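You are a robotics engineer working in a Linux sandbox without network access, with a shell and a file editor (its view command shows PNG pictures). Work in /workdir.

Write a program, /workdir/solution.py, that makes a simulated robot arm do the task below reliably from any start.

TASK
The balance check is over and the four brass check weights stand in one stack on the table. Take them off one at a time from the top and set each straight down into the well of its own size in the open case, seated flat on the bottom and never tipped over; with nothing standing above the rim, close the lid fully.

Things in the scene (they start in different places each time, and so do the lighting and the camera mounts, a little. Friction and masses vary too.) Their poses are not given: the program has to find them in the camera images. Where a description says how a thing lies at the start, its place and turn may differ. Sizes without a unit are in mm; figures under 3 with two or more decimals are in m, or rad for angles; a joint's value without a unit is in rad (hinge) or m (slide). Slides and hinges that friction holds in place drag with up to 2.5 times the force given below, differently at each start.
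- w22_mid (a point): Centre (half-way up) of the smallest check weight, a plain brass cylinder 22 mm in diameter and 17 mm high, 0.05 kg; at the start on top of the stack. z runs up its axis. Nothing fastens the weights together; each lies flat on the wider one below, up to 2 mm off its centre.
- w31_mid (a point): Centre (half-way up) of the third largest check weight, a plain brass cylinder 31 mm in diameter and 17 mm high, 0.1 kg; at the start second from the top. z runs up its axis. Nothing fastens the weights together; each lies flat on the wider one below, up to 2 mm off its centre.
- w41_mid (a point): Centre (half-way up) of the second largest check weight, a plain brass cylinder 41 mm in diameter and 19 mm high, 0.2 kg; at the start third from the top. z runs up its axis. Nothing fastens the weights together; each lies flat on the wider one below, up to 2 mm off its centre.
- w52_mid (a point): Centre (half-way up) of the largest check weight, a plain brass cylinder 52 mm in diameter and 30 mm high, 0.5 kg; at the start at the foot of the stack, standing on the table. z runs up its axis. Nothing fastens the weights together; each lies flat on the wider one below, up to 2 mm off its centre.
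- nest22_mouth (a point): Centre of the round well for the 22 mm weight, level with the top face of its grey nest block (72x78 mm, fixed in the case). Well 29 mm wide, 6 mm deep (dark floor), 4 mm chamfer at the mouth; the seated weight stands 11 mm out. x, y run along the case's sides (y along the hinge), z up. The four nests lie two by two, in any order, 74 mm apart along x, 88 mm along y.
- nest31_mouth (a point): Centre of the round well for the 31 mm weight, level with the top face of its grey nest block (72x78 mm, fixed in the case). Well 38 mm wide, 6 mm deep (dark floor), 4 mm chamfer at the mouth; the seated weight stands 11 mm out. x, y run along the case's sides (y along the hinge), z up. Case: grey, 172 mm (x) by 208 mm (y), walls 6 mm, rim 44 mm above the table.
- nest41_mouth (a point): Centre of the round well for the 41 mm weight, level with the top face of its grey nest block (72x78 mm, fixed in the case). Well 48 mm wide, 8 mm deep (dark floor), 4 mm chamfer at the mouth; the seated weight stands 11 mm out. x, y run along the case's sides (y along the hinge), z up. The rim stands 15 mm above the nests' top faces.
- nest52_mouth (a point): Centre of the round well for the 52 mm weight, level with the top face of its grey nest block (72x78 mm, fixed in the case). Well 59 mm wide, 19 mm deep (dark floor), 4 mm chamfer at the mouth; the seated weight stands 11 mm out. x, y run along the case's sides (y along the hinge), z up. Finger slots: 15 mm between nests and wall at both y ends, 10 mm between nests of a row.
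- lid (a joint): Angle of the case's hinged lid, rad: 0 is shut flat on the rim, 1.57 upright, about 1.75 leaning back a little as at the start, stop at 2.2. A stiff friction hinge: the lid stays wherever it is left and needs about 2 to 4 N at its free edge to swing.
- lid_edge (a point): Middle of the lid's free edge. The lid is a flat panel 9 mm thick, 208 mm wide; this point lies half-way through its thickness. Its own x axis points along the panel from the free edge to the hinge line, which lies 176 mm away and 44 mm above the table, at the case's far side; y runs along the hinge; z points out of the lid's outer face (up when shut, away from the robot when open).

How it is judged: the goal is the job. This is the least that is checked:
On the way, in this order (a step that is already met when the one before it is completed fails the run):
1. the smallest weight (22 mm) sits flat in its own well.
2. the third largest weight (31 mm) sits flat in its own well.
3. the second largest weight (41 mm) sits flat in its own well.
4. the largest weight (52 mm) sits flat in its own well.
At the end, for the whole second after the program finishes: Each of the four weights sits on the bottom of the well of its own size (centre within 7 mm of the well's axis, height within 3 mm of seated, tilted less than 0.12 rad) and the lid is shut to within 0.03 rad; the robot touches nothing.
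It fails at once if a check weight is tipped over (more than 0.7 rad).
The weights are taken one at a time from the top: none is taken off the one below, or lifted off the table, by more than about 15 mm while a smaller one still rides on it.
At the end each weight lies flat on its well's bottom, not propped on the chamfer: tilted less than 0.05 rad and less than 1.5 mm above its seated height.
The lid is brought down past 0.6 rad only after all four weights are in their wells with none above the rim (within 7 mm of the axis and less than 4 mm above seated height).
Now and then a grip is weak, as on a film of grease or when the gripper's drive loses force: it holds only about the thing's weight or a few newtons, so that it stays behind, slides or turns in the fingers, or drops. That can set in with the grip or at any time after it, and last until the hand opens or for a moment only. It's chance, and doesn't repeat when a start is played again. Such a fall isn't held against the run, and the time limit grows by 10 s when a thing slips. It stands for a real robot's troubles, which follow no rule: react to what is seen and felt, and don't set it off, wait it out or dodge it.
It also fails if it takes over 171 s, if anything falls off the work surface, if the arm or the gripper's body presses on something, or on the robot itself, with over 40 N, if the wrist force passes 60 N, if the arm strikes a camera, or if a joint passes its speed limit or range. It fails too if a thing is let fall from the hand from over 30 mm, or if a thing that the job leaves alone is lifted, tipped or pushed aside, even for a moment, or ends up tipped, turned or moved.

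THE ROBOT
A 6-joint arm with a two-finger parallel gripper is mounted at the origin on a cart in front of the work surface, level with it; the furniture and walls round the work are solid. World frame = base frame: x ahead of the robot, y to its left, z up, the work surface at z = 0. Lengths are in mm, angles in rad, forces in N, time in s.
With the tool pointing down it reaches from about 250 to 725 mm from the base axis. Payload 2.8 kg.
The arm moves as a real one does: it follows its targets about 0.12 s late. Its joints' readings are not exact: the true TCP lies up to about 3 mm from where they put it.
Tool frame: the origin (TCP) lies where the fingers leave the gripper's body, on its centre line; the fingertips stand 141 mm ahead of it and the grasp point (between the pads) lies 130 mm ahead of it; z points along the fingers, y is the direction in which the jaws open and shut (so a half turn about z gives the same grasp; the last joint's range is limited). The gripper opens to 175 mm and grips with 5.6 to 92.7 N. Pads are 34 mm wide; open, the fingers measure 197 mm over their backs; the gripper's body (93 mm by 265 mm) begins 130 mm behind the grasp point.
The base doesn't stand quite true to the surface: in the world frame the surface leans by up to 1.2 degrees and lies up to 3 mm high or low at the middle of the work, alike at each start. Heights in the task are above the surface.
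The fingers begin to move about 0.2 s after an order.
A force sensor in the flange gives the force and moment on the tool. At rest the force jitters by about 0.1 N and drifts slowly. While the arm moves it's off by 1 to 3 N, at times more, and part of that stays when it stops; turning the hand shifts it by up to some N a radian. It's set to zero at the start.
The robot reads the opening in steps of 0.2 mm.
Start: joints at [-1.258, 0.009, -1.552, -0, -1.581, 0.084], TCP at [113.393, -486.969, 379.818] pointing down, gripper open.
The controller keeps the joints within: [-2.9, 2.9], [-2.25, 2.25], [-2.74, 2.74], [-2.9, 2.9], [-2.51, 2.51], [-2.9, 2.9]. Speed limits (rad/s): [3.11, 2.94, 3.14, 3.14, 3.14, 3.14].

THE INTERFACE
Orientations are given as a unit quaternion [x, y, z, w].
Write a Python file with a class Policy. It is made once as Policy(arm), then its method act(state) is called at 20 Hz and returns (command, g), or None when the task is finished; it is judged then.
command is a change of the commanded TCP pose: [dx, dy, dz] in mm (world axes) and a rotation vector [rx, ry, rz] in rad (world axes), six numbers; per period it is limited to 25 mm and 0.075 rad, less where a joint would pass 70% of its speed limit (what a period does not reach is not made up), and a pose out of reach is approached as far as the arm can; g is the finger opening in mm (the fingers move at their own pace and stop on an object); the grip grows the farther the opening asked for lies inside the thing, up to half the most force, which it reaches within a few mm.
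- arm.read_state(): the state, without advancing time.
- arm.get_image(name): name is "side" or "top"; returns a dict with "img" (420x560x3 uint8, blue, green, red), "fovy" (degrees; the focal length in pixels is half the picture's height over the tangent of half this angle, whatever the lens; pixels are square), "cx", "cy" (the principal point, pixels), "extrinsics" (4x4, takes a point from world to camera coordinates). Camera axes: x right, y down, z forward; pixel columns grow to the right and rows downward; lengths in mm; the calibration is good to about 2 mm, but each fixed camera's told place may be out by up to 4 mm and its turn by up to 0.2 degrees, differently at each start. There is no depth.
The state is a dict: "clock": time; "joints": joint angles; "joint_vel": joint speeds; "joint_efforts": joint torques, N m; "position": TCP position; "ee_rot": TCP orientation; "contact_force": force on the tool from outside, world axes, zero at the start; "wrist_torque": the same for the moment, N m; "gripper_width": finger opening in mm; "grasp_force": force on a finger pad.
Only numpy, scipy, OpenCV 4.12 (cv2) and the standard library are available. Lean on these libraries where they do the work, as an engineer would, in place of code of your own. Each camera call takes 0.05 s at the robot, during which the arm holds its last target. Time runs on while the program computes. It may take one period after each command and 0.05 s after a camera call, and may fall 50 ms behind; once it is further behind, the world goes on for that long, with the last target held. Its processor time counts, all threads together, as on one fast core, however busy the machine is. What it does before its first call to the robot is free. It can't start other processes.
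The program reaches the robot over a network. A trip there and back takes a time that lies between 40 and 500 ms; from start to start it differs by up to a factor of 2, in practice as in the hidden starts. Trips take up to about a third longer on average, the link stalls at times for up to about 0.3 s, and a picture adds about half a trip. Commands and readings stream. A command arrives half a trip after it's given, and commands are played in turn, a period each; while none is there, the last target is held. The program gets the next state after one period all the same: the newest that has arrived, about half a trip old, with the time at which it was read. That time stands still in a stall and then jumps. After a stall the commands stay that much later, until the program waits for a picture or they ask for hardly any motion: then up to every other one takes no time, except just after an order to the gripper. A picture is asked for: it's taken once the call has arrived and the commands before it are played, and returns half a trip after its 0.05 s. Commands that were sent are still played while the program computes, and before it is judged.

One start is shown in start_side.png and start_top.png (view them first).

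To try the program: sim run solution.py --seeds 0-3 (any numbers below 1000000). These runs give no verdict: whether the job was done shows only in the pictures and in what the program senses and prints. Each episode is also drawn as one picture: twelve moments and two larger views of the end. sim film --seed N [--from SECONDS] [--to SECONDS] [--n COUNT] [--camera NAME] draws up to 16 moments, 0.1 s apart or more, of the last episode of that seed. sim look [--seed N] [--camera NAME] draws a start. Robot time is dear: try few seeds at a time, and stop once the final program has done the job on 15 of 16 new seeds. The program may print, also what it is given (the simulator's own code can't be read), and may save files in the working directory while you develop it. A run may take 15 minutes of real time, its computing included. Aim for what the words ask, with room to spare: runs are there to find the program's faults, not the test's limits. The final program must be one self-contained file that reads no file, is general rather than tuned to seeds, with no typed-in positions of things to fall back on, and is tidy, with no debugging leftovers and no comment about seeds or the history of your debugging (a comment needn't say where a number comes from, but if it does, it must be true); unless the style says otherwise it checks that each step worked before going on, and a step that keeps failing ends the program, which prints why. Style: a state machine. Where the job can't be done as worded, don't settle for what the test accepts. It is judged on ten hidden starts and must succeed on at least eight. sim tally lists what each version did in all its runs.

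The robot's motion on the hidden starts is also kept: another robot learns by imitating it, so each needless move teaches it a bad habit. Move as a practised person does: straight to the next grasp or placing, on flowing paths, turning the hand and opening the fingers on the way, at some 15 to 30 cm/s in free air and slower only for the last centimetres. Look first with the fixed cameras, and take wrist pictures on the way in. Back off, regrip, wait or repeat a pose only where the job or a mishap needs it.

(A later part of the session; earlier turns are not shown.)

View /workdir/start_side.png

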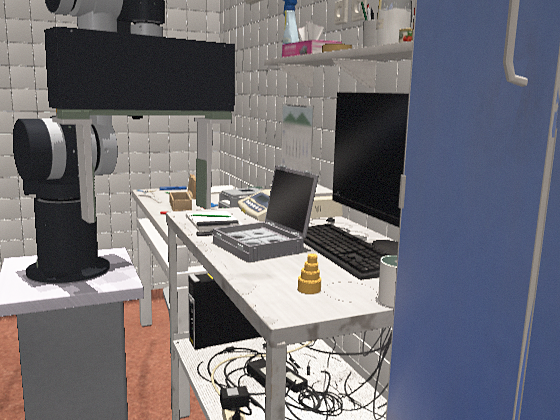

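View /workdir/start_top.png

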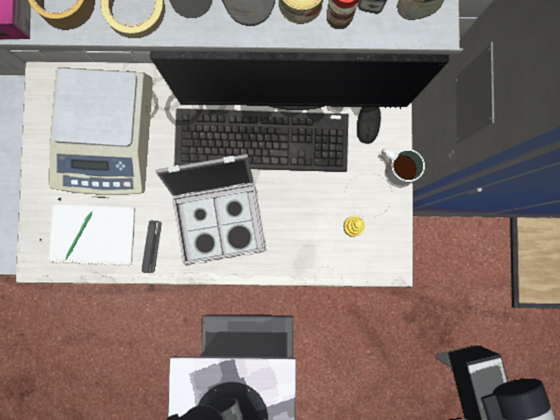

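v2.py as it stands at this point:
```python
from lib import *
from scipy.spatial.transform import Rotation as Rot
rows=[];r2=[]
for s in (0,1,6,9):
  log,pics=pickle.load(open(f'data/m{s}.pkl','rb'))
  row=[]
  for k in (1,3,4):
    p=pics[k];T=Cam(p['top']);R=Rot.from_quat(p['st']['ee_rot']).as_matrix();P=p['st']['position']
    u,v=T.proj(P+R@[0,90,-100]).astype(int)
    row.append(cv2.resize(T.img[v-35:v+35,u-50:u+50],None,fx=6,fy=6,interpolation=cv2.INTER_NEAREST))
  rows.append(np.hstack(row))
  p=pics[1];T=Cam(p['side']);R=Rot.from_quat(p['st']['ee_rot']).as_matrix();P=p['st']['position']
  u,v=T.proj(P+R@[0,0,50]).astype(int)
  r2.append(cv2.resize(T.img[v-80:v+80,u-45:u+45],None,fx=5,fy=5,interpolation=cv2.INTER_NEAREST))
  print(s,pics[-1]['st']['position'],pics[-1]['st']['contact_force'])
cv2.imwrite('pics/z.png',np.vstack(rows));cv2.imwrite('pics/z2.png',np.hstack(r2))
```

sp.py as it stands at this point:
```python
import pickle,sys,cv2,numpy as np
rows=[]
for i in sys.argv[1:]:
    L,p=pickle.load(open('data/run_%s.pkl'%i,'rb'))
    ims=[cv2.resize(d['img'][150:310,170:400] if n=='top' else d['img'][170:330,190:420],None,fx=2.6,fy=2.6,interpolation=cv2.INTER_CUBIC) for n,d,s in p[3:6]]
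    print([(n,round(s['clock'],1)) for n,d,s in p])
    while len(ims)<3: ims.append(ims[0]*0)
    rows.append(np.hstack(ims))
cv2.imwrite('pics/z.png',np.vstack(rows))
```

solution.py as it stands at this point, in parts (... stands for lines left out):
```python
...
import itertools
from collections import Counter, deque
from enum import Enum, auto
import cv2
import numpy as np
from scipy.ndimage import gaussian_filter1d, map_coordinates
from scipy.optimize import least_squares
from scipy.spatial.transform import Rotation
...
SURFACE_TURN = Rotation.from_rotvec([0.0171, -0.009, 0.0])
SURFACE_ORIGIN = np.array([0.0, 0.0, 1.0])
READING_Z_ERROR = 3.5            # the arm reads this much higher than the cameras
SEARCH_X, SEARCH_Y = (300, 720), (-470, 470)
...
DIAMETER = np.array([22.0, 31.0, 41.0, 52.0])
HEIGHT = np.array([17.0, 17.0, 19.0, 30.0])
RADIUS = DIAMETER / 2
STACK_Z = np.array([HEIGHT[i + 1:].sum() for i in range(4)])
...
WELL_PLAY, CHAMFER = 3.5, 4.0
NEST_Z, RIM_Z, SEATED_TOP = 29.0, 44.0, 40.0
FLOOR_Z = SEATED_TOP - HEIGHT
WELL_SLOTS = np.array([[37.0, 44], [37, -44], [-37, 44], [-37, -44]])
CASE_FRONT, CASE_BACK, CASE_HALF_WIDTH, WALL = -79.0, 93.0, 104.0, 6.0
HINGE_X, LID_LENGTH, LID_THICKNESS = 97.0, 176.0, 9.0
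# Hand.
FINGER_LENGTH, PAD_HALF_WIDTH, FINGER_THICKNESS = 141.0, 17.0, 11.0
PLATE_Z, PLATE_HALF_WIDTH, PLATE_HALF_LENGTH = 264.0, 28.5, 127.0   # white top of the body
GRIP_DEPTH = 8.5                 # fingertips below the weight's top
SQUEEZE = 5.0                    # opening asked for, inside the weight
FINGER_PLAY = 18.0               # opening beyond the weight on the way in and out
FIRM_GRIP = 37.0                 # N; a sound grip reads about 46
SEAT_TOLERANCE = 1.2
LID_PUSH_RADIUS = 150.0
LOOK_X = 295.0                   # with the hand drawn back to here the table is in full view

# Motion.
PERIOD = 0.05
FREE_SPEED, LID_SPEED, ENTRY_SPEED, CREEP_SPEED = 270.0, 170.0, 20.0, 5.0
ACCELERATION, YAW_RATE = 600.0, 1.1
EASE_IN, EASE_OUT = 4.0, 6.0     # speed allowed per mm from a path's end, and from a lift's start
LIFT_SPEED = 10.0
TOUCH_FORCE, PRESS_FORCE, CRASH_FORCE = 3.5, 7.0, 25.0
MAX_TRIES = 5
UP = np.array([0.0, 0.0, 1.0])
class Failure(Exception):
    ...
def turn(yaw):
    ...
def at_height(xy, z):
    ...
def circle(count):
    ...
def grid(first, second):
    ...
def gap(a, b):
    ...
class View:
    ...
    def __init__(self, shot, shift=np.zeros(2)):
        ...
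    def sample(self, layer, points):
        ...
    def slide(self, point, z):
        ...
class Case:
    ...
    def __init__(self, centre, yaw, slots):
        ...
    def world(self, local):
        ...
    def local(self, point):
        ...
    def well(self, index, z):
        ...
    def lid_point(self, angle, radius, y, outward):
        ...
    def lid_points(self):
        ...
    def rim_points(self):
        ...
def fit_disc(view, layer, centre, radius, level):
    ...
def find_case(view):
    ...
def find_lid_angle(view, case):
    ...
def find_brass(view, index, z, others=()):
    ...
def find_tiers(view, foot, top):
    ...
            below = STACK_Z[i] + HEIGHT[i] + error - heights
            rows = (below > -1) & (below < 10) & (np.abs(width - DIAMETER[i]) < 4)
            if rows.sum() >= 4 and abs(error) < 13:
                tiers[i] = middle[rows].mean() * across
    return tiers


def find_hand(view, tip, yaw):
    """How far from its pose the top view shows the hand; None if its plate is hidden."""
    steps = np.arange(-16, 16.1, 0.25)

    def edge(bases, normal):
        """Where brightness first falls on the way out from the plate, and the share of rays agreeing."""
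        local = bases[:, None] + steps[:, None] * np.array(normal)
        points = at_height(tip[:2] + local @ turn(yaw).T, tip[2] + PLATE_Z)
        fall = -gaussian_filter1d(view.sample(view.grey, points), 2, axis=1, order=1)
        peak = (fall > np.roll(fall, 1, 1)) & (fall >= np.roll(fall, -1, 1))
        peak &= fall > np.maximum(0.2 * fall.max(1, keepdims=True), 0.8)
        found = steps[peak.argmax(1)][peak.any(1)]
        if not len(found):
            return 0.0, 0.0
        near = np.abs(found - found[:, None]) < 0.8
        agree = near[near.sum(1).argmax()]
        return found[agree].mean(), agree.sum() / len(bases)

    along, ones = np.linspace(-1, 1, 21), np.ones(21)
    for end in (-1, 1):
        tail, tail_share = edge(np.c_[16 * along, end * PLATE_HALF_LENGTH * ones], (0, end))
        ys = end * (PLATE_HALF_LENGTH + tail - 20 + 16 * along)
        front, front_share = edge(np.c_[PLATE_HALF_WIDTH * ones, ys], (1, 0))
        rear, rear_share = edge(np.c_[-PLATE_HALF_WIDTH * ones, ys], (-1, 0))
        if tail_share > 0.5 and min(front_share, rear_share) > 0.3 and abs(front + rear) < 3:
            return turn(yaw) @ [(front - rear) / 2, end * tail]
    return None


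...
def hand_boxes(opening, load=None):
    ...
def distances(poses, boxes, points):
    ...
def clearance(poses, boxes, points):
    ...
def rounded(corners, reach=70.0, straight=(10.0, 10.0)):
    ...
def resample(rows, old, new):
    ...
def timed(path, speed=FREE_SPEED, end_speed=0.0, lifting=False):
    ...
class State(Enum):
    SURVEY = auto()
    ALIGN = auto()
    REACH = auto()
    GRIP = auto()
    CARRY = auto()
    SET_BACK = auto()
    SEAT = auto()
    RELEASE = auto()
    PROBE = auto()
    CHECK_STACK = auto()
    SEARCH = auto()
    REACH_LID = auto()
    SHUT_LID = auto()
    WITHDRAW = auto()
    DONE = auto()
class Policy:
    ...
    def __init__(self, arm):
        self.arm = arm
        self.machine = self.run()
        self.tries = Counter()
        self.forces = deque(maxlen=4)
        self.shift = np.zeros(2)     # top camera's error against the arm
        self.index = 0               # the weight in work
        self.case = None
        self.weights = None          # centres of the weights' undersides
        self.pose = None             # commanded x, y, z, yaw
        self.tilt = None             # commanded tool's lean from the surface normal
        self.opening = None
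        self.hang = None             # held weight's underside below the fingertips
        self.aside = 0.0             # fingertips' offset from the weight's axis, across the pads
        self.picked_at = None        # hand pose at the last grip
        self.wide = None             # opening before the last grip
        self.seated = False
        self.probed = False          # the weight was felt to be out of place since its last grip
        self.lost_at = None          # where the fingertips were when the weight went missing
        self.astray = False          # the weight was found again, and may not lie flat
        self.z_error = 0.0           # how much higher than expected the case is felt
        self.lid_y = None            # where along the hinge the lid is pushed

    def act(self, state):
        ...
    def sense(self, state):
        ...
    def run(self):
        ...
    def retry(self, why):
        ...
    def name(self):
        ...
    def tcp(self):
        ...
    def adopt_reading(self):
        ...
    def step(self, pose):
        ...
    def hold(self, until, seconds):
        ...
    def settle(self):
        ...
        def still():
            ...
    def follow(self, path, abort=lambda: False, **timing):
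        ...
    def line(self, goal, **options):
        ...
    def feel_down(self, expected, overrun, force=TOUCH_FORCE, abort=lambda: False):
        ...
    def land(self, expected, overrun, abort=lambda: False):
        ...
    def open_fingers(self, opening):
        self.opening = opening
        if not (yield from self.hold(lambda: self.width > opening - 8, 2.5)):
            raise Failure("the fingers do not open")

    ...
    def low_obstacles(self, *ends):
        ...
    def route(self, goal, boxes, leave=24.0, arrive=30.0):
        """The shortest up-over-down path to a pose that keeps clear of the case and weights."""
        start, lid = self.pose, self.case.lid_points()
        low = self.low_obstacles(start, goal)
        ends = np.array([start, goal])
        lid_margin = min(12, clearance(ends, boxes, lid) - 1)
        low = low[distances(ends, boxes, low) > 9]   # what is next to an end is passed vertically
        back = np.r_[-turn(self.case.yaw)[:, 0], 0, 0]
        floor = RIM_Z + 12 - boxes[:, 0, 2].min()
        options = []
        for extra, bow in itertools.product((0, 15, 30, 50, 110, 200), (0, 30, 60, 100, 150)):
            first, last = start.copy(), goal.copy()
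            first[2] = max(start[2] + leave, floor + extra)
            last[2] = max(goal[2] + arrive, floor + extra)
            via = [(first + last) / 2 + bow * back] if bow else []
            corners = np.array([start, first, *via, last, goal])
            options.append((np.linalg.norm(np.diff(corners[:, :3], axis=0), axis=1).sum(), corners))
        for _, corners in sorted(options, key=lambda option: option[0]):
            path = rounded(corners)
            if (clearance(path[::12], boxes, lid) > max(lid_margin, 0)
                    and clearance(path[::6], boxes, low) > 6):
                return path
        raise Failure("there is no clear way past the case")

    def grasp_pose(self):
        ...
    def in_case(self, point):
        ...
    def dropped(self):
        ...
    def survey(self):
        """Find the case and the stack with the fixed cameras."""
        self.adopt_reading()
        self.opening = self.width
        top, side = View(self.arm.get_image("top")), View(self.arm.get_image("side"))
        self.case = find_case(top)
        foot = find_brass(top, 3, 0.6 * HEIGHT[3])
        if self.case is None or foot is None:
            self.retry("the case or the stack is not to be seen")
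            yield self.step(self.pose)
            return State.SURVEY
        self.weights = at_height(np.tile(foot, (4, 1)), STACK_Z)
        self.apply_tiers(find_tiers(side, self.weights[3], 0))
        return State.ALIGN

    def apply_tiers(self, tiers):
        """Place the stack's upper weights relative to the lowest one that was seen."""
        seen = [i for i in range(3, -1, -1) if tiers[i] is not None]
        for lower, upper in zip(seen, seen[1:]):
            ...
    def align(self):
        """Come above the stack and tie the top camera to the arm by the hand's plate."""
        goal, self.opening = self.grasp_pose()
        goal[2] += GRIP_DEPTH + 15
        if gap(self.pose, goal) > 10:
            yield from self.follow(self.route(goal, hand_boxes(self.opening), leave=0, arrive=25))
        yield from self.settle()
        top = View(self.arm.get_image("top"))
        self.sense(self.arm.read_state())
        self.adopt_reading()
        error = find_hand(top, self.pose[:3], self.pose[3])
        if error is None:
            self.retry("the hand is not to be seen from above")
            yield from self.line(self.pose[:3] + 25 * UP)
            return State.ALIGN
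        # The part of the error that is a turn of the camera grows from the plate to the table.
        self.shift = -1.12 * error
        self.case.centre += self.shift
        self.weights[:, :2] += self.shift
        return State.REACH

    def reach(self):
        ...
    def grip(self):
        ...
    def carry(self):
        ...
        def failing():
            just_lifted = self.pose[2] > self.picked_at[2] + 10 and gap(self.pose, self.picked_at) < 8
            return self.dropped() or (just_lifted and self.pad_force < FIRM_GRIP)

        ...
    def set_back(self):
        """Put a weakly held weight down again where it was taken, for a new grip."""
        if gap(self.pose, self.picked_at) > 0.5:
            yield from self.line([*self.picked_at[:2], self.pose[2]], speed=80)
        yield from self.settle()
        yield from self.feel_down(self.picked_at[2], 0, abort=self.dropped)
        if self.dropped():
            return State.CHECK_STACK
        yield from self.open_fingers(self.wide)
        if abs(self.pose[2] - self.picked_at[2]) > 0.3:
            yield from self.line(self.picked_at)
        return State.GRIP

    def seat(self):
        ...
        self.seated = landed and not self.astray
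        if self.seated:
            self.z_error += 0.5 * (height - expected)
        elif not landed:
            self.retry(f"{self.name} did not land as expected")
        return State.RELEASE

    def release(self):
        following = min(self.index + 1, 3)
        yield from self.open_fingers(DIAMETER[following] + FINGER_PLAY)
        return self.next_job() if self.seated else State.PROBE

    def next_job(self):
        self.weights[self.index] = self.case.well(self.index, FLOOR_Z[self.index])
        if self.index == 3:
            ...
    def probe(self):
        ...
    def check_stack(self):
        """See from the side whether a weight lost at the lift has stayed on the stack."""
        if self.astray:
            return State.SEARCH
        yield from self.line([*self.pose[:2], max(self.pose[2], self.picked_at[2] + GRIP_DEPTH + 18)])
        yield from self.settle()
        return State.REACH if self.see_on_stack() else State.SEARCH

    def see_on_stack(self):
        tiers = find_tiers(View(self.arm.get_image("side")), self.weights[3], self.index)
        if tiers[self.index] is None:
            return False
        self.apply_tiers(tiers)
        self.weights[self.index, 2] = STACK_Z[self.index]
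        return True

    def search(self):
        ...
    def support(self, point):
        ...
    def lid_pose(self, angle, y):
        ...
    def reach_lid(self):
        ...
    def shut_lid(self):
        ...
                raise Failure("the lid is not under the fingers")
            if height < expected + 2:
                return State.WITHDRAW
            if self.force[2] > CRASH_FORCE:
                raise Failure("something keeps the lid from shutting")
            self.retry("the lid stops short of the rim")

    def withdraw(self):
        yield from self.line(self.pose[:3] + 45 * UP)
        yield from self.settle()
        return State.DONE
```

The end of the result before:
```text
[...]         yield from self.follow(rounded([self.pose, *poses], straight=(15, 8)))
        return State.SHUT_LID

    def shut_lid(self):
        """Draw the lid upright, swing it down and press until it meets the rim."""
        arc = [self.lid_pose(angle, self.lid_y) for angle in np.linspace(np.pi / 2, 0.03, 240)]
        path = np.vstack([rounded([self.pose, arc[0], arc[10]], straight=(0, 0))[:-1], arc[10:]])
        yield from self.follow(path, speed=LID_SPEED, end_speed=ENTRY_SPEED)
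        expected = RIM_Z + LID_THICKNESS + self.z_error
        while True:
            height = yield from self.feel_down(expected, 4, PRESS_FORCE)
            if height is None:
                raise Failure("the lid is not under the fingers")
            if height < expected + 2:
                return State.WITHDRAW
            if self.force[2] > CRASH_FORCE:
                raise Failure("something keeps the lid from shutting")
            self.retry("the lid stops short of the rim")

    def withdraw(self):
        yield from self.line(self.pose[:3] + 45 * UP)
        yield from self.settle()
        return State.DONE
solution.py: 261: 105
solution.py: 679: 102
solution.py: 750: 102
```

```bash
cd /workdir; cat > t3.py <<'E'
from solution import *
import pickle
np.set_printoptions(suppress=True,precision=1,linewidth=220)
runs={13278548:[-1.4,-2.1,-1.4,-1.4],4931766:[.2,-.7,-.1,-.1],13079217:[-1.5,-2.9,-2.6,-1.3],582193:[3.1,1,.2,.7],1324705:[-.8,-.1,-1.1,-.7],12590268:[.3,0,-.3,.1],
8025370:[-.8,-1.4,-1.2,-.6],12721999:[-.3,-.8,.2,.2],586298:[-1.2,-1.1,-.8,-.2],10648800:[-.5,-1,-1.5,-1],7936014:[.2,0,.7,.6],16423163:[-1.2,-1.3,-1.3,-1.2],12331846:[-.2,1.8,-.4,-.5],13675163:[.1,1,.2,.4]}
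ims=[]
for r,res in runs.items():
    L,p=pickle.load(open(f'data/run_{r}.pkl','rb'));T=View(p[0][1]);S=View(p[1][1])
    c=find_case(T);f=at_height(find_brass(T,3,18),0.);t=find_tiers(S,f,0);ref=[x for x in t if x is not None][-1]
    ahead=(f-S.eye)[:2]/gap(f,S.eye); out=[]
    for i in range(3):
        g=(f+t[i]-ref)[:2]; a=np.arange(-7,7.1,.25); C=g+a[:,None]*ahead
        ring=lambda rr:T.sample(T.grey,at_height(C[:,None]+rr*circle(48),STACK_Z[i]+HEIGHT[i]))
        d=np.clip(ring(RADIUS[i]-1.6)-ring(RADIUS[i]+1.6),-5,25).mean(1); out+=[a[d.argmax()],d.max()]
    yaw=[L[(L[:,14]==4)&(L[:,15]==i)][0,4] for i in range(4)]
    k=np.array([np.cos(yaw[0]),np.sin(yaw[0])])@ahead
    print(r,'dy %4.0f'%(c.centre[1]-f[1]),'dyaw',np.array(yaw)-c.yaw,'k %.2f'%k,np.array(out),'pred',k*np.array(out[::2]),'res',np.array(res[:3])-res[3],res[3])
E
python3 t3.py
```

```text
13278548 dy  279 dyaw [0. 0. 0. 0.] k 0.24 [-3.8 10.5  2.5  4.7  5.   5.2] pred [-0.9  0.6  1.2] res [ 0.  -0.7  0. ] -1.4
4931766 dy -216 dyaw [-0.5 -0.6 -0.6 -0.6] k -0.05 [ 5.5 13.  -2.2  9.5 -5.2  6.5] pred [-0.3  0.1  0.2] res [ 0.3 -0.6  0. ] -0.1
13079217 dy  205 dyaw [0.4 0.4 0.4 0.4] k 0.66 [-1.5 11.   7.   9.1  2.2  6.3] pred [-1.   4.6  1.5] res [-0.2 -1.6 -1.3] -1.3
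582193 dy -221 dyaw [0.7 0.7 0.7 0.7] k 0.94 [ 3.2 12.9 -0.2 11.9 -7.  10.2] pred [ 3.1 -0.2 -6.6] res [ 2.4  0.3 -0.5] 0.7
1324705 dy  193 dyaw [0. 0. 0. 0.] k 0.21 [ 2.8 13.2 -6.   5.   3.2  3.9] pred [ 0.6 -1.2  0.7] res [-0.1  0.6 -0.4] -0.7
12590268 dy  267 dyaw [0. 0. 0. 0.] k 0.37 [-0.8 13.   6.2  5.1  7.   7. ] pred [-0.3  2.3  2.6] res [ 0.2 -0.1 -0.4] 0.1
8025370 dy  216 dyaw [0.1 0.2 0.2 0.2] k 0.39 [-2.8 15.4  0.  10.3  5.5  8.3] pred [-1.1  0.   2.1] res [-0.2 -0.8 -0.6] -0.6
12721999 dy  300 dyaw [0. 0. 0. 0.] k 0.30 [-0.8 10.9  3.8  4.8 -0.8  5.2] pred [-0.2  1.1 -0.2] res [-0.5 -1.   0. ] 0.2
586298 dy -185 dyaw [0. 0. 0. 0.] k 0.28 [-3.8  9.8 -6.8  7.7  0.5  3.9] pred [-1.1 -1.9  0.1] res [-1.  -0.9 -0.6] -0.2
10648800 dy  166 dyaw [0. 0. 0. 0.] k 0.33 [ 1.  13.1 -7.   8.4  3.2  3. ] pred [ 0.3 -2.3  1.1] res [ 0.5  0.  -0.5] -1
7936014 dy -220 dyaw [0. 0. 0. 0.] k 0.26 [-6.  10.2  1.   7.3 -6.8  6.5] pred [-1.6  0.3 -1.8] res [-0.4 -0.6  0.1] 0.6
16423163 dy  340 dyaw [0. 0. 0. 0.] k 0.54 [-1.  12.   7.   4.2  6.2  4.8] pred [-0.5  3.7  3.3] res [ 0.  -0.1 -0.1] -1.2
12331846 dy -223 dyaw [-0.5 -0.5 -0.6 -0.6] k 0.01 [-1.8 14.5 -7.   5.6  0.8  5. ] pred [-0.  -0.1  0. ] res [0.3 2.3 0.1] -0.5
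13675163 dy -172 dyaw [0. 0. 0. 0.] k 0.41 [-2.8  8.1 -5.2  4.4 -3.2  5.8] pred [-1.1 -2.2 -1.3] res [-0.3  0.6 -0.2] 0.4
```

```bash
cd /workdir; python3 - <<'E'
s=open('solution.py').read()
def R(a,b):
    global s
    assert s.count(a)==1,a
    s=s.replace(a,b)
R('''def find_hand(''','''def find_top_face(view, centre, ahead):
    """How far along `ahead` from `centre` the smallest weight's bright top face lies."""
    steps = np.arange(-6, 6.1, 0.25)
    centres = centre[:2] + steps[:, None, None] * ahead
    inside, outside = (view.sample(view.grey, at_height(centres + radius * circle(48), HEIGHT.sum()))
                       for radius in (RADIUS[0] - 1.6, RADIUS[0] + 1.6))
    return steps[np.clip(inside - outside, -5, 25).mean(1).argmax()]


def find_hand(''')
R('''        self.apply_tiers(find_tiers(side, self.weights[3], 0))
''','''        self.apply_tiers(find_tiers(side, self.weights[3], 0))
        # The side view misses offsets along its line of sight. The top weight's shows from
        # above, faintly, so it is trusted only in part and shared out down the stack.
        ahead = (foot - side.eye)[:2] / gap(foot, side.eye)
        offset = 0.7 * find_top_face(top, self.weights[0], ahead)
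        self.weights[:, :2] += np.linspace(offset, 0, 4)[:, None] * ahead
''')
R("low) > 6):","low) > 8):")
R("self.width > opening - 8","self.width > opening - 5")
R('"""Where brightness first falls on the way out from the plate, and the share of rays agreeing."""','"""Where brightness first falls going outwards, and the share of rays that agree."""')
R("""            just_lifted = self.pose[2] > self.picked_at[2] + 10 and gap(self.pose, self.picked_at) < 8
""","""            just_lifted = (self.pose[2] > self.picked_at[2] + 10
                           and gap(self.pose, self.picked_at) < 8)
""")
R("""        yield from self.line([*self.pose[:2], max(self.pose[2], self.picked_at[2] + GRIP_DEPTH + 18)])
""","""        clear = max(self.pose[2], self.picked_at[2] + GRIP_DEPTH + 18)
        yield from self.line([*self.pose[:2], clear])
""")
R("""    inside, outside = (view.sample(view.grey, at_height(centres + radius * circle(48), HEIGHT.sum()))
                       for radius in""","""    inside, outside = (view.sample(view.grey, at_height(centres + r * circle(48), HEIGHT.sum()))
                       for r in""")
R('''    def release(self):
''','''    def release(self):
        """Let go, opening straight to the width that the next weight needs."""
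''')
R('''    def withdraw(self):
''','''    def withdraw(self):
        """Lift the fingers off the lid."""
''')
R('''    def see_on_stack(self):
''','''    def see_on_stack(self):
        """Whether the side view shows the weight on the stack; if so, note its place."""
''')
R("        self.seated = False\n","        self.seated = False          # the weight was felt to land on its well's bottom\n")
R("        self.opening = None\n","        self.opening = None          # commanded finger opening\n")
R("SEAT_TOLERANCE = 1.2\n","SEAT_TOLERANCE = 1.2             # between a felt and an expected height\n")
open('solution.py','w').write(s)
E
awk 'length>100{print FILENAME": "FNR": "length}' solution.py
python3 - <<'E'
import pickle,glob,numpy as np
from solution import State
np.set_printoptions(suppress=True,precision=2,linewidth=200)
log=sum([pickle.load(open(f'data/m{s}.pkl','rb'))[0] for s in (0,1,6,9)],[])
q=np.array([l['joints'] for l in log]);P=np.array([l['position'] for l in log]);r=np.hypot(P[:,0],P[:,1])
for sg in (1,-1):
  a=sg*q[:,1];b=a-q[:,2];o=np.ones(len(q));z=0*o
  A=np.vstack([np.c_[np.sin(a),np.sin(b),o,z],np.c_[np.cos(a),np.cos(b),z,o]]);y=np.r_[r,P[:,2]]
  x=np.linalg.lstsq(A,y,rcond=None)[0];print(x,np.std(A@x-y),'reach at z=390',np.sqrt((x[0]+x[1])**2-(390-x[3])**2)+x[2])
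for r in (582193,12590268):
  L=pickle.load(open(f'data/run_{r}.pkl','rb'))[0];k=np.r_[0,np.flatnonzero(np.diff(L[:,14]))+1,len(L)-1]
  print([(State(int(L[a,14])).name,round(float(L[b,0]-L[a,0]),1)) for a,b in zip(k,k[1:])])
E
```

```text
[350.18 495.29   2.12  24.61] 0.25566589860012423 reach at z=390 764.5608990604793
[-302.62  -46.78  528.4   539.61] 46.44380686190523 reach at z=390 844.1504796599577
[('ALIGN', 4.5), ('REACH', 0.6), ('GRIP', 0.5), ('CARRY', 2.5), ('SEAT', 1.3), ('RELEASE', 0.4), ('REACH', 2.9), ('GRIP', 0.4), ('CARRY', 2.5), ('SEAT', 1.1), ('RELEASE', 0.5), ('REACH', 3.0), ('GRIP', 0.7), ('CARRY', 2.7), ('SEAT', 1.4), ('RELEASE', 0.4), ('REACH', 3.2), ('GRIP', 0.4), ('CARRY', 3.2), ('SEAT', 1.9), ('RELEASE', 0.4), ('REACH_LID', 5.6), ('SHUT_LID', 3.0), ('WITHDRAW', 1.2)]
[('ALIGN', 3.1), ('REACH', 0.6), ('GRIP', 0.5), ('CARRY', 2.0), ('SEAT', 1.1), ('RELEASE', 0.5), ('REACH', 1.8), ('GRIP', 0.4), ('CARRY', 2.3), ('SEAT', 1.5), ('RELEASE', 0.4), ('REACH', 2.1), ('GRIP', 0.5), ('CARRY', 1.9), ('SEAT', 1.4), ('RELEASE', 0.4), ('REACH', 1.8), ('GRIP', 0.6), ('CARRY', 2.5), ('SEAT', 2.2), ('RELEASE', 0.5), ('REACH_LID', 5.5), ('SHUT_LID', 3.0), ('WITHDRAW', 1.1)]
```

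```bash
cd /workdir; python3 - <<'E'
s=open('solution.py').read()
s=s.replace("""        yield from self.settle()
        return State.DONE""","""        yield from self.settle()
        print("All four weights are seated and the lid is shut.")
        return State.DONE""")
open('solution.py','w').write(s)
E
sim run solution.py --seeds 2000-2007
```

```text
seed 2000: ran (38.6 s, 0.05 s of it while the program computed)
  peaks (forces smoothed over 0.04 s; joint_speed as a share of its limit): {'wrist_N': 14.29, 'joint_speed': 0.22}
  printed:
    All four weights are seated and the lid is shut.
seed 2001: ran (37.31 s, 0.05 s of it while the program computed)
  peaks (forces smoothed over 0.04 s; joint_speed as a share of its limit): {'wrist_N': 14.51, 'joint_speed': 0.22}
  printed:
    All four weights are seated and the lid is shut.
seed 2002: ran (33.78 s, 0.07 s of it while the program computed)
  peaks (forces smoothed over 0.04 s; joint_speed as a share of its limit): {'wrist_N': 13.83, 'joint_speed': 0.22}
  printed:
    All four weights are seated and the lid is shut.
seed 2003: ran (39.98 s)
  peaks (forces smoothed over 0.04 s; joint_speed as a share of its limit): {'wrist_N': 14.95, 'joint_speed': 0.23}
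  printed:
    All four weights are seated and the lid is shut.
seed 2004: ran (39.99 s, 0.05 s of it while the program computed)
  peaks (forces smoothed over 0.04 s; joint_speed as a share of its limit): {'wrist_N': 13.67, 'joint_speed': 0.23}
  printed:
    5.7 s: the grip on the 22 mm weight gave way
    All four weights are seated and the lid is shut.
seed 2005: ran (33.56 s)
  peaks (forces smoothed over 0.04 s; joint_speed as a share of its limit): {'wrist_N': 15.48, 'joint_speed': 0.21}
  printed:
    All four weights are seated and the lid is shut.
seed 2006: ran (37.64 s, 0.07 s of it while the program computed)
  peaks (forces smoothed over 0.04 s; joint_speed as a share of its limit): {'wrist_N': 16.13, 'joint_speed': 0.21}
  printed:
    22.9 s: the grip on the 52 mm weight gave way
    All four weights are seated and the lid is shut.
seed 2007: ran (34.43 s, 0.07 s of it while the program computed)
  peaks (forces smoothed over 0.04 s; joint_speed as a share of its limit): {'wrist_N': 10.17, 'joint_speed': 0.25}
  printed:
    All four weights are seated and the lid is shut.
seed 2000 drawn, picture: /workdir/pics/film_59_2000.png
seed 2001 drawn, picture: /workdir/pics/film_59_2001.png
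seed 2002 drawn, picture: /workdir/pics/film_59_2002.png
seed 2003 drawn, picture: /workdir/pics/film_59_2003.png
seed 2004 drawn, picture: /workdir/pics/film_59_2004.png
seed 2005 drawn, picture: /workdir/pics/film_59_2005.png
seed 2006 drawn, picture: /workdir/pics/film_59_2006.png
seed 2007 drawn, picture: /workdir/pics/film_59_2007.png
8 run
```

```bash
cd /workdir; sim run solution.py --seeds 2008-2015
```

View /workdir/pics/film_59_2006.png

```text
seed 2008: ran (34.48 s, 0.06 s of it while the program computed)
  peaks (forces smoothed over 0.04 s; joint_speed as a share of its limit): {'wrist_N': 12.74, 'joint_speed': 0.22}
  printed:
    All four weights are seated and the lid is shut.
seed 2009: ran (33.74 s, 0.07 s of it while the program computed)
  peaks (forces smoothed over 0.04 s; joint_speed as a share of its limit): {'wrist_N': 12.87, 'joint_speed': 0.21}
  printed:
    All four weights are seated and the lid is shut.
seed 2010: ran (36.01 s, 0.06 s of it while the program computed)
  peaks (forces smoothed over 0.04 s; joint_speed as a share of its limit): {'wrist_N': 14.59, 'joint_speed': 0.31}
  printed:
    All four weights are seated and the lid is shut.
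seed 2011: ran (35.57 s, 0.06 s of it while the program computed)
  peaks (forces smoothed over 0.04 s; joint_speed as a share of its limit): {'wrist_N': 12.44, 'joint_speed': 0.34}
  printed:
    All four weights are seated and the lid is shut.
seed 2012: ran (38.23 s, 0.07 s of it while the program computed)
  peaks (forces smoothed over 0.04 s; joint_speed as a share of its limit): {'wrist_N': 15.66, 'joint_speed': 0.41}
  printed:
    8.4 s: the 22 mm weight did not land as expected
    All four weights are seated and the lid is shut.
seed 2013: ran (36.06 s, 0.07 s of it while the program computed)
  peaks (forces smoothed over 0.04 s; joint_speed as a share of its limit): {'wrist_N': 15.37, 'joint_speed': 0.22}
  printed:
    All four weights are seated and the lid is shut.
seed 2014: ran (33.82 s, 0.08 s of it while the program computed)
  peaks (forces smoothed over 0.04 s; joint_speed as a share of its limit): {'wrist_N': 13.58, 'joint_speed': 0.2}
  printed:
    All four weights are seated and the lid is shut.
seed 2015: ran (44.13 s, 0.07 s of it while the program computed)
  peaks (forces smoothed over 0.04 s; joint_speed as a share of its limit): {'wrist_N': 13.51, 'joint_speed': 0.22}
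  printed:
    28.1 s: the grip on the 52 mm weight gave way
    All four weights are seated and the lid is shut.
seed 2008 drawn, picture: /workdir/pics/film_67_2008.png
seed 2009 drawn, picture: /workdir/pics/film_67_2009.png
seed 2010 drawn, picture: /workdir/pics/film_67_2010.png
seed 2011 drawn, picture: /workdir/pics/film_67_2011.png
seed 2012 drawn, picture: /workdir/pics/film_67_2012.png
seed 2013 drawn, picture: /workdir/pics/film_67_2013.png
seed 2014 drawn, picture: /workdir/pics/film_67_2014.png
seed 2015 drawn, picture: /workdir/pics/film_67_2015.png
8 run
```

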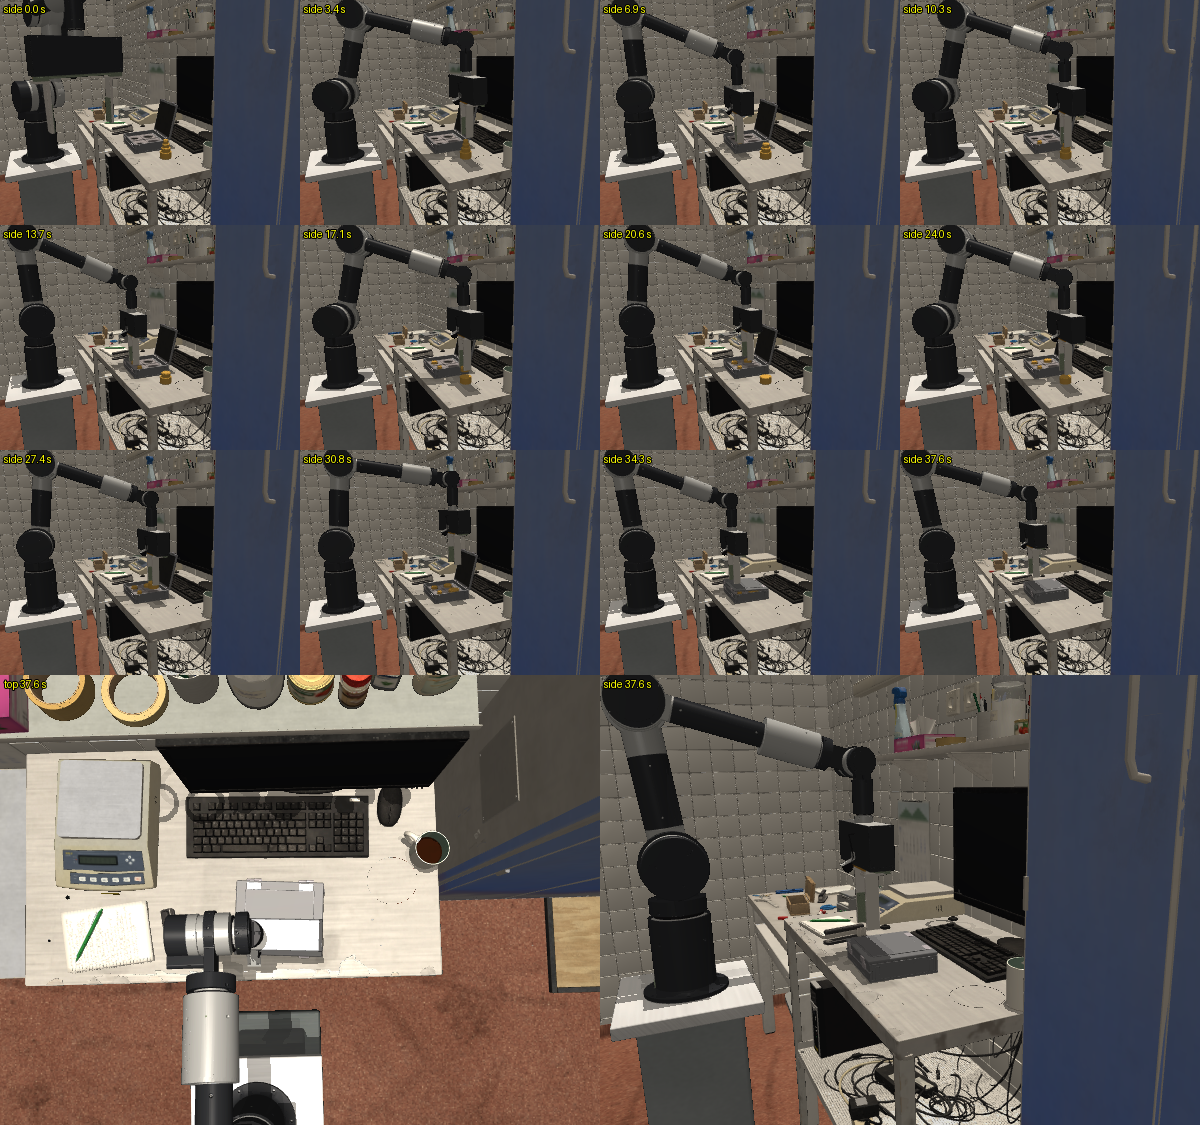

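```bash
cd /workdir; i=2000; for T in 38.6 37.3 33.8 40 40 33.6 37.6 34.4 34.5 33.7 36 35.6 38.2 36.1 33.8 44.1; do a=$(python3 -c "print($T-6.3)"); b=$(python3 -c "print($T-6.1)"); f=$(sim film --seed $i --from $a --to $b --n 2 --camera side | sed 's/.*: //'); cp $f pics/pre_$i.png; i=$((i+1)); done; python3 -c "
import cv2,glob,numpy as np
print(cv2.imread('pics/pre_2000.png').shape)
e=[cv2.imread(glob.glob(f'pics/film_*_{s}.png')[0])[880:1040,800:1030] for s in range(2000,2016)]
cv2.imwrite('pics/z.png',cv2.resize(np.vstack([np.hstack(e[i:i+4]) for i in range(0,16,4)]),None,fx=1.8,fy=1.8,interpolation=cv2.INTER_CUBIC))
o=[]
for s in range(2000,2016):
    im=cv2.imread(f'pics/pre_{s}.png');w=im.shape[0]*4//3;im=cv2.resize(im[:,:w],(560,420),interpolation=cv2.INTER_CUBIC);o.append(cv2.resize(im[190:320,200:400],None,fx=2.2,fy=2.2,interpolation=cv2.INTER_CUBIC))
cv2.imwrite('pics/z2.png',cv2.convertScaleAbs(np.vstack([np.hstack(o[i:i+4]) for i in range(0,16,4)]),alpha=1.4))
"; sim tally | tail -8
```

View /workdir/pics/z.png

View /workdir/pics/z2.png

```text
(450, 1200, 3)
version 4, probe3.py: 1 runs, on seeds 6; peak wrist force 3 N, highest fall 0 mm, largest shift of a thing to be left alone 0 mm
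version 5, dev.py: 2 runs, on seeds 0-1; peak wrist force 17 N, highest fall 0 mm, largest shift of a thing to be left alone 0 mm
version 6, dev.py: 8 runs, on seeds 2-9; peak wrist force 19 N, highest fall 0 mm, largest shift of a thing to be left alone 0 mm
version 7, dev.py: 4 runs, on seeds 0-3; peak wrist force 16 N, highest fall 50 mm, largest shift of a thing to be left alone 0 mm
version 8, dev.py: 8 runs, on seeds 2-9; peak wrist force 20 N, highest fall 66 mm, largest shift of a thing to be left alone 0 mm
version 9, dev.py: 4 runs, on seeds 0-3; peak wrist force 39 N, highest fall 1 mm, largest shift of a thing to be left alone 0 mm
version 10, dev.py: 6 runs, on seeds 100-105; peak wrist force 18 N, highest fall 0 mm, largest shift of a thing to be left alone 0 mm
version 11, solution.py as it stands: 16 runs, on seeds 2000-2015; peak wrist force 16 N, highest fall 0 mm, largest shift of a thing to be left alone 0 mm
```

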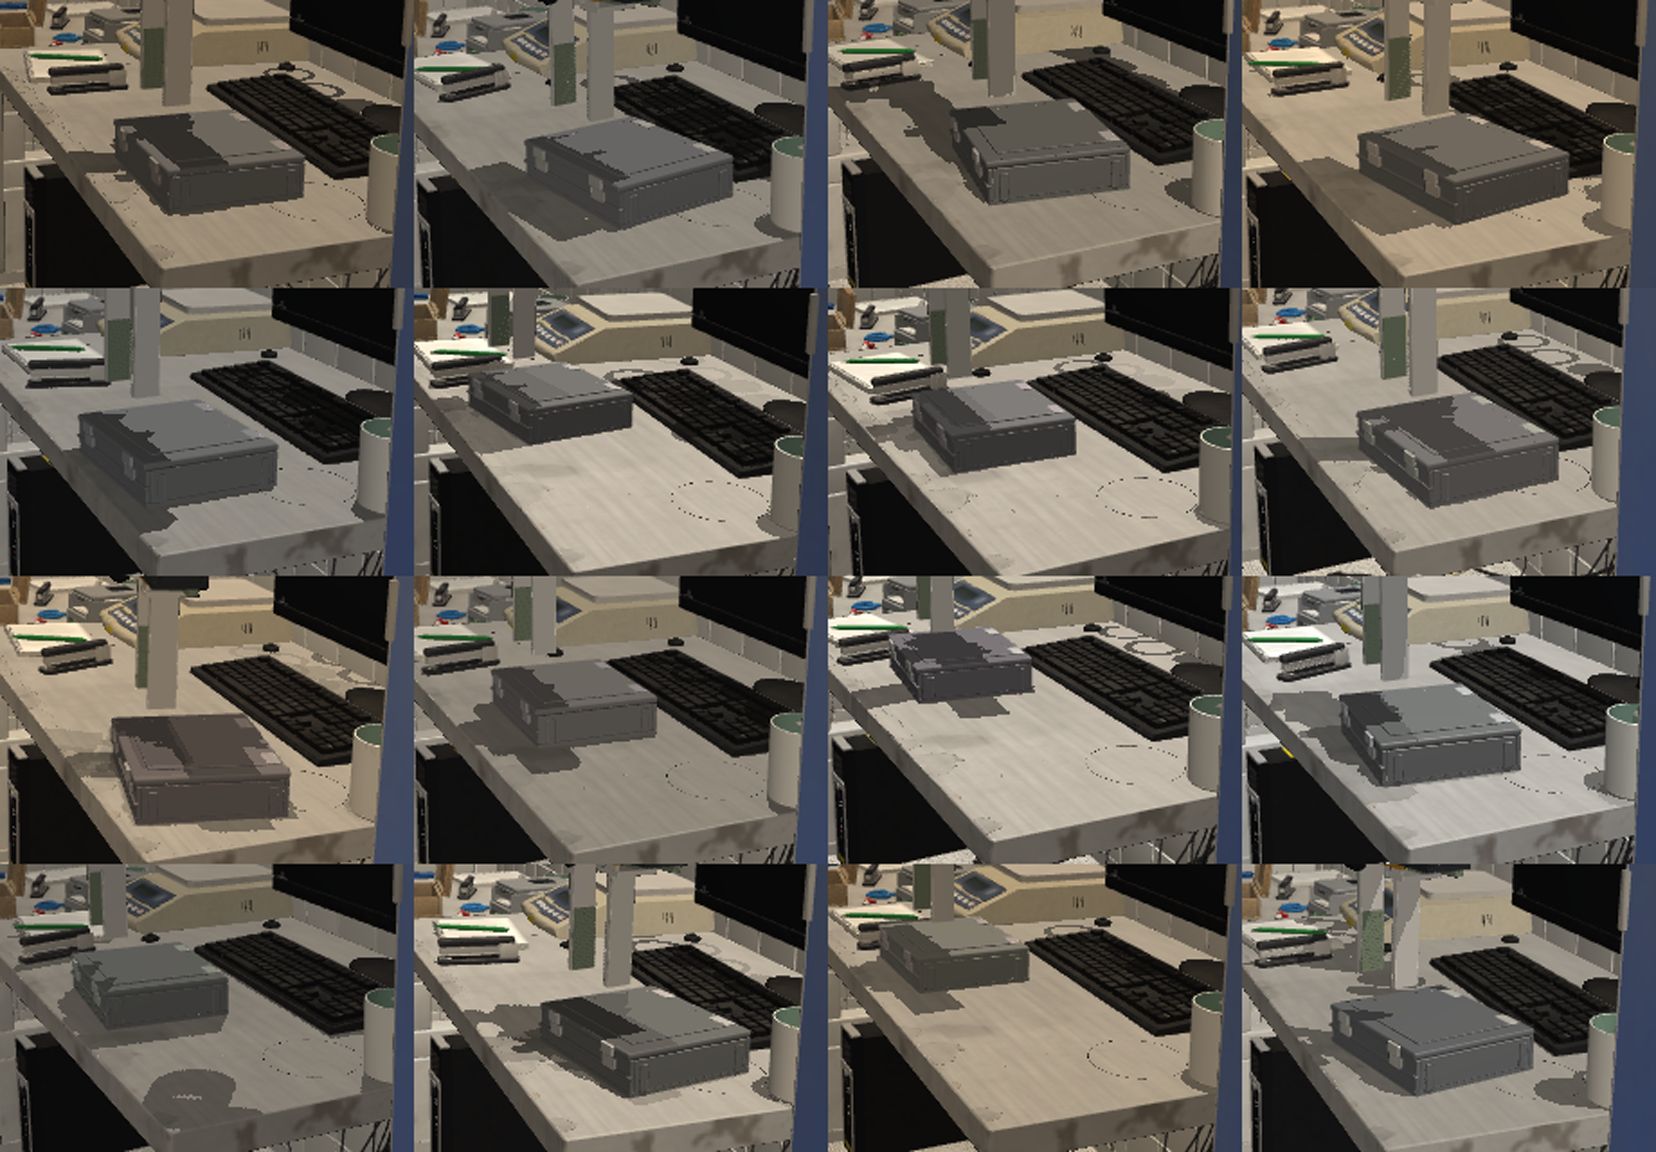

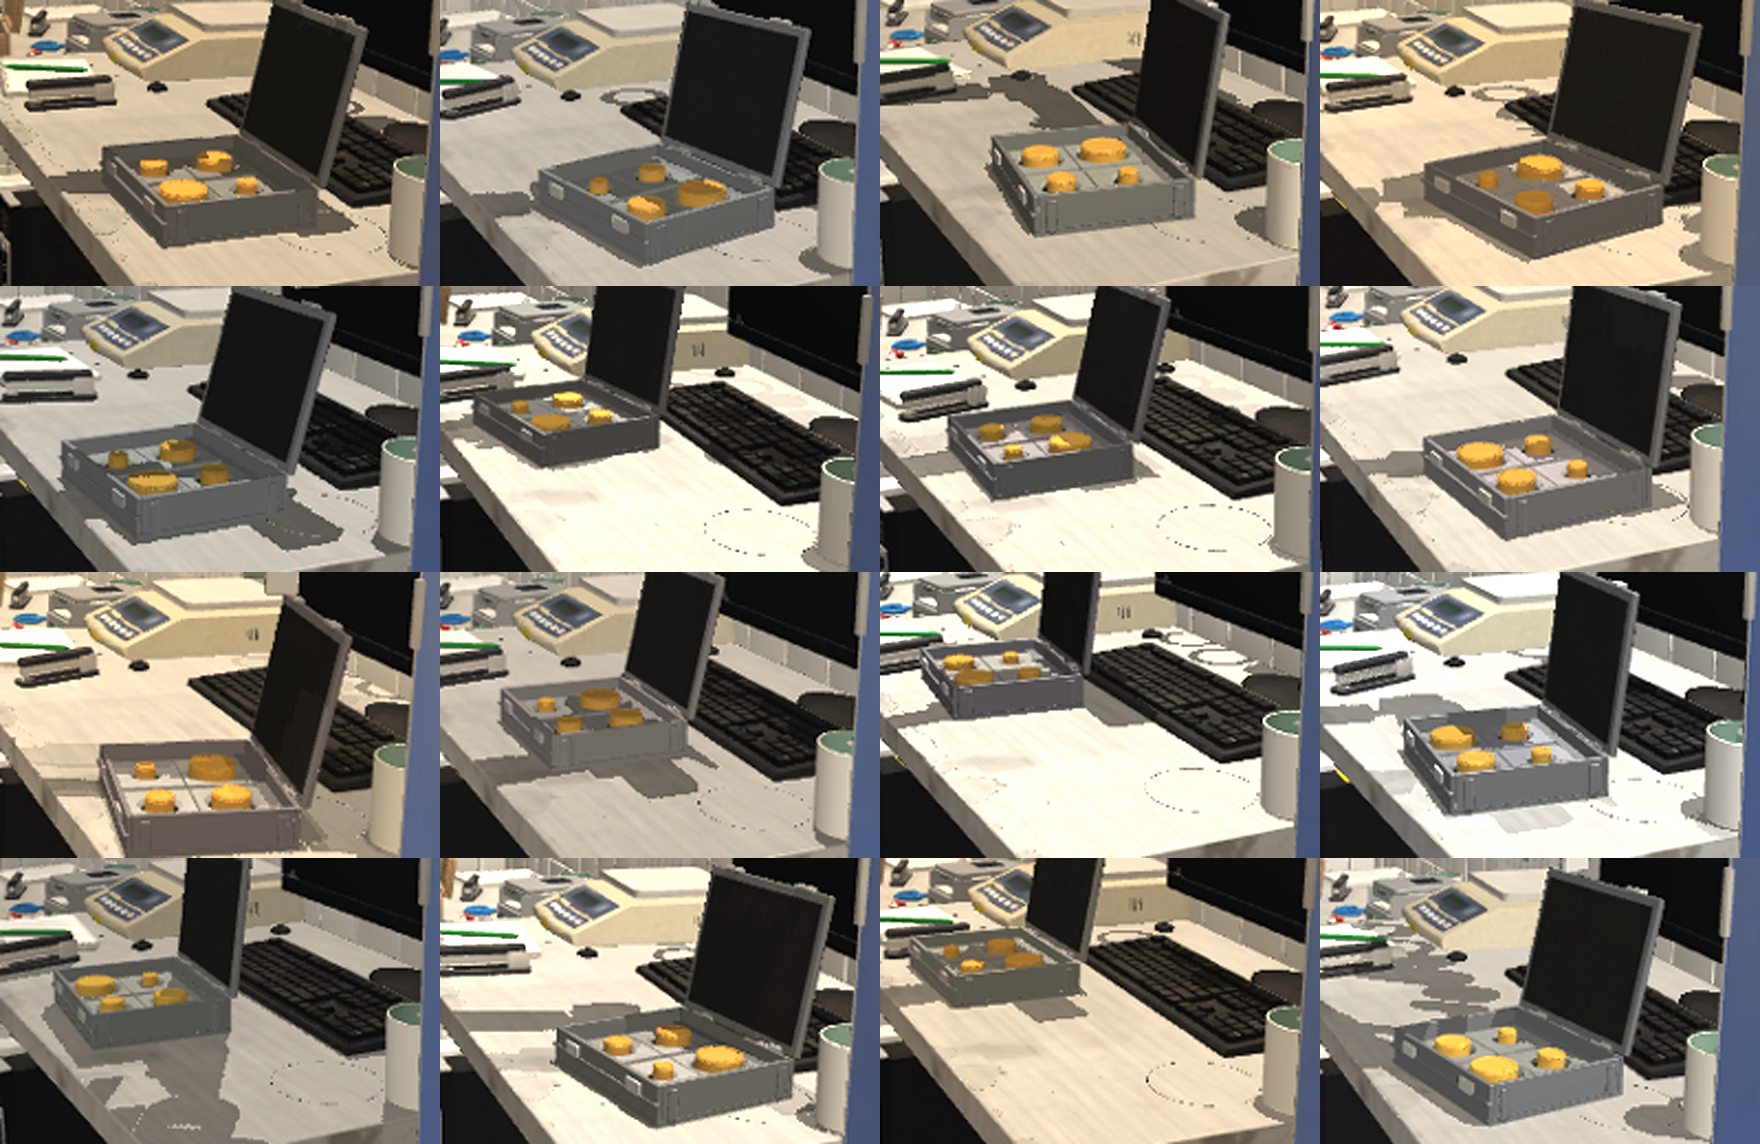

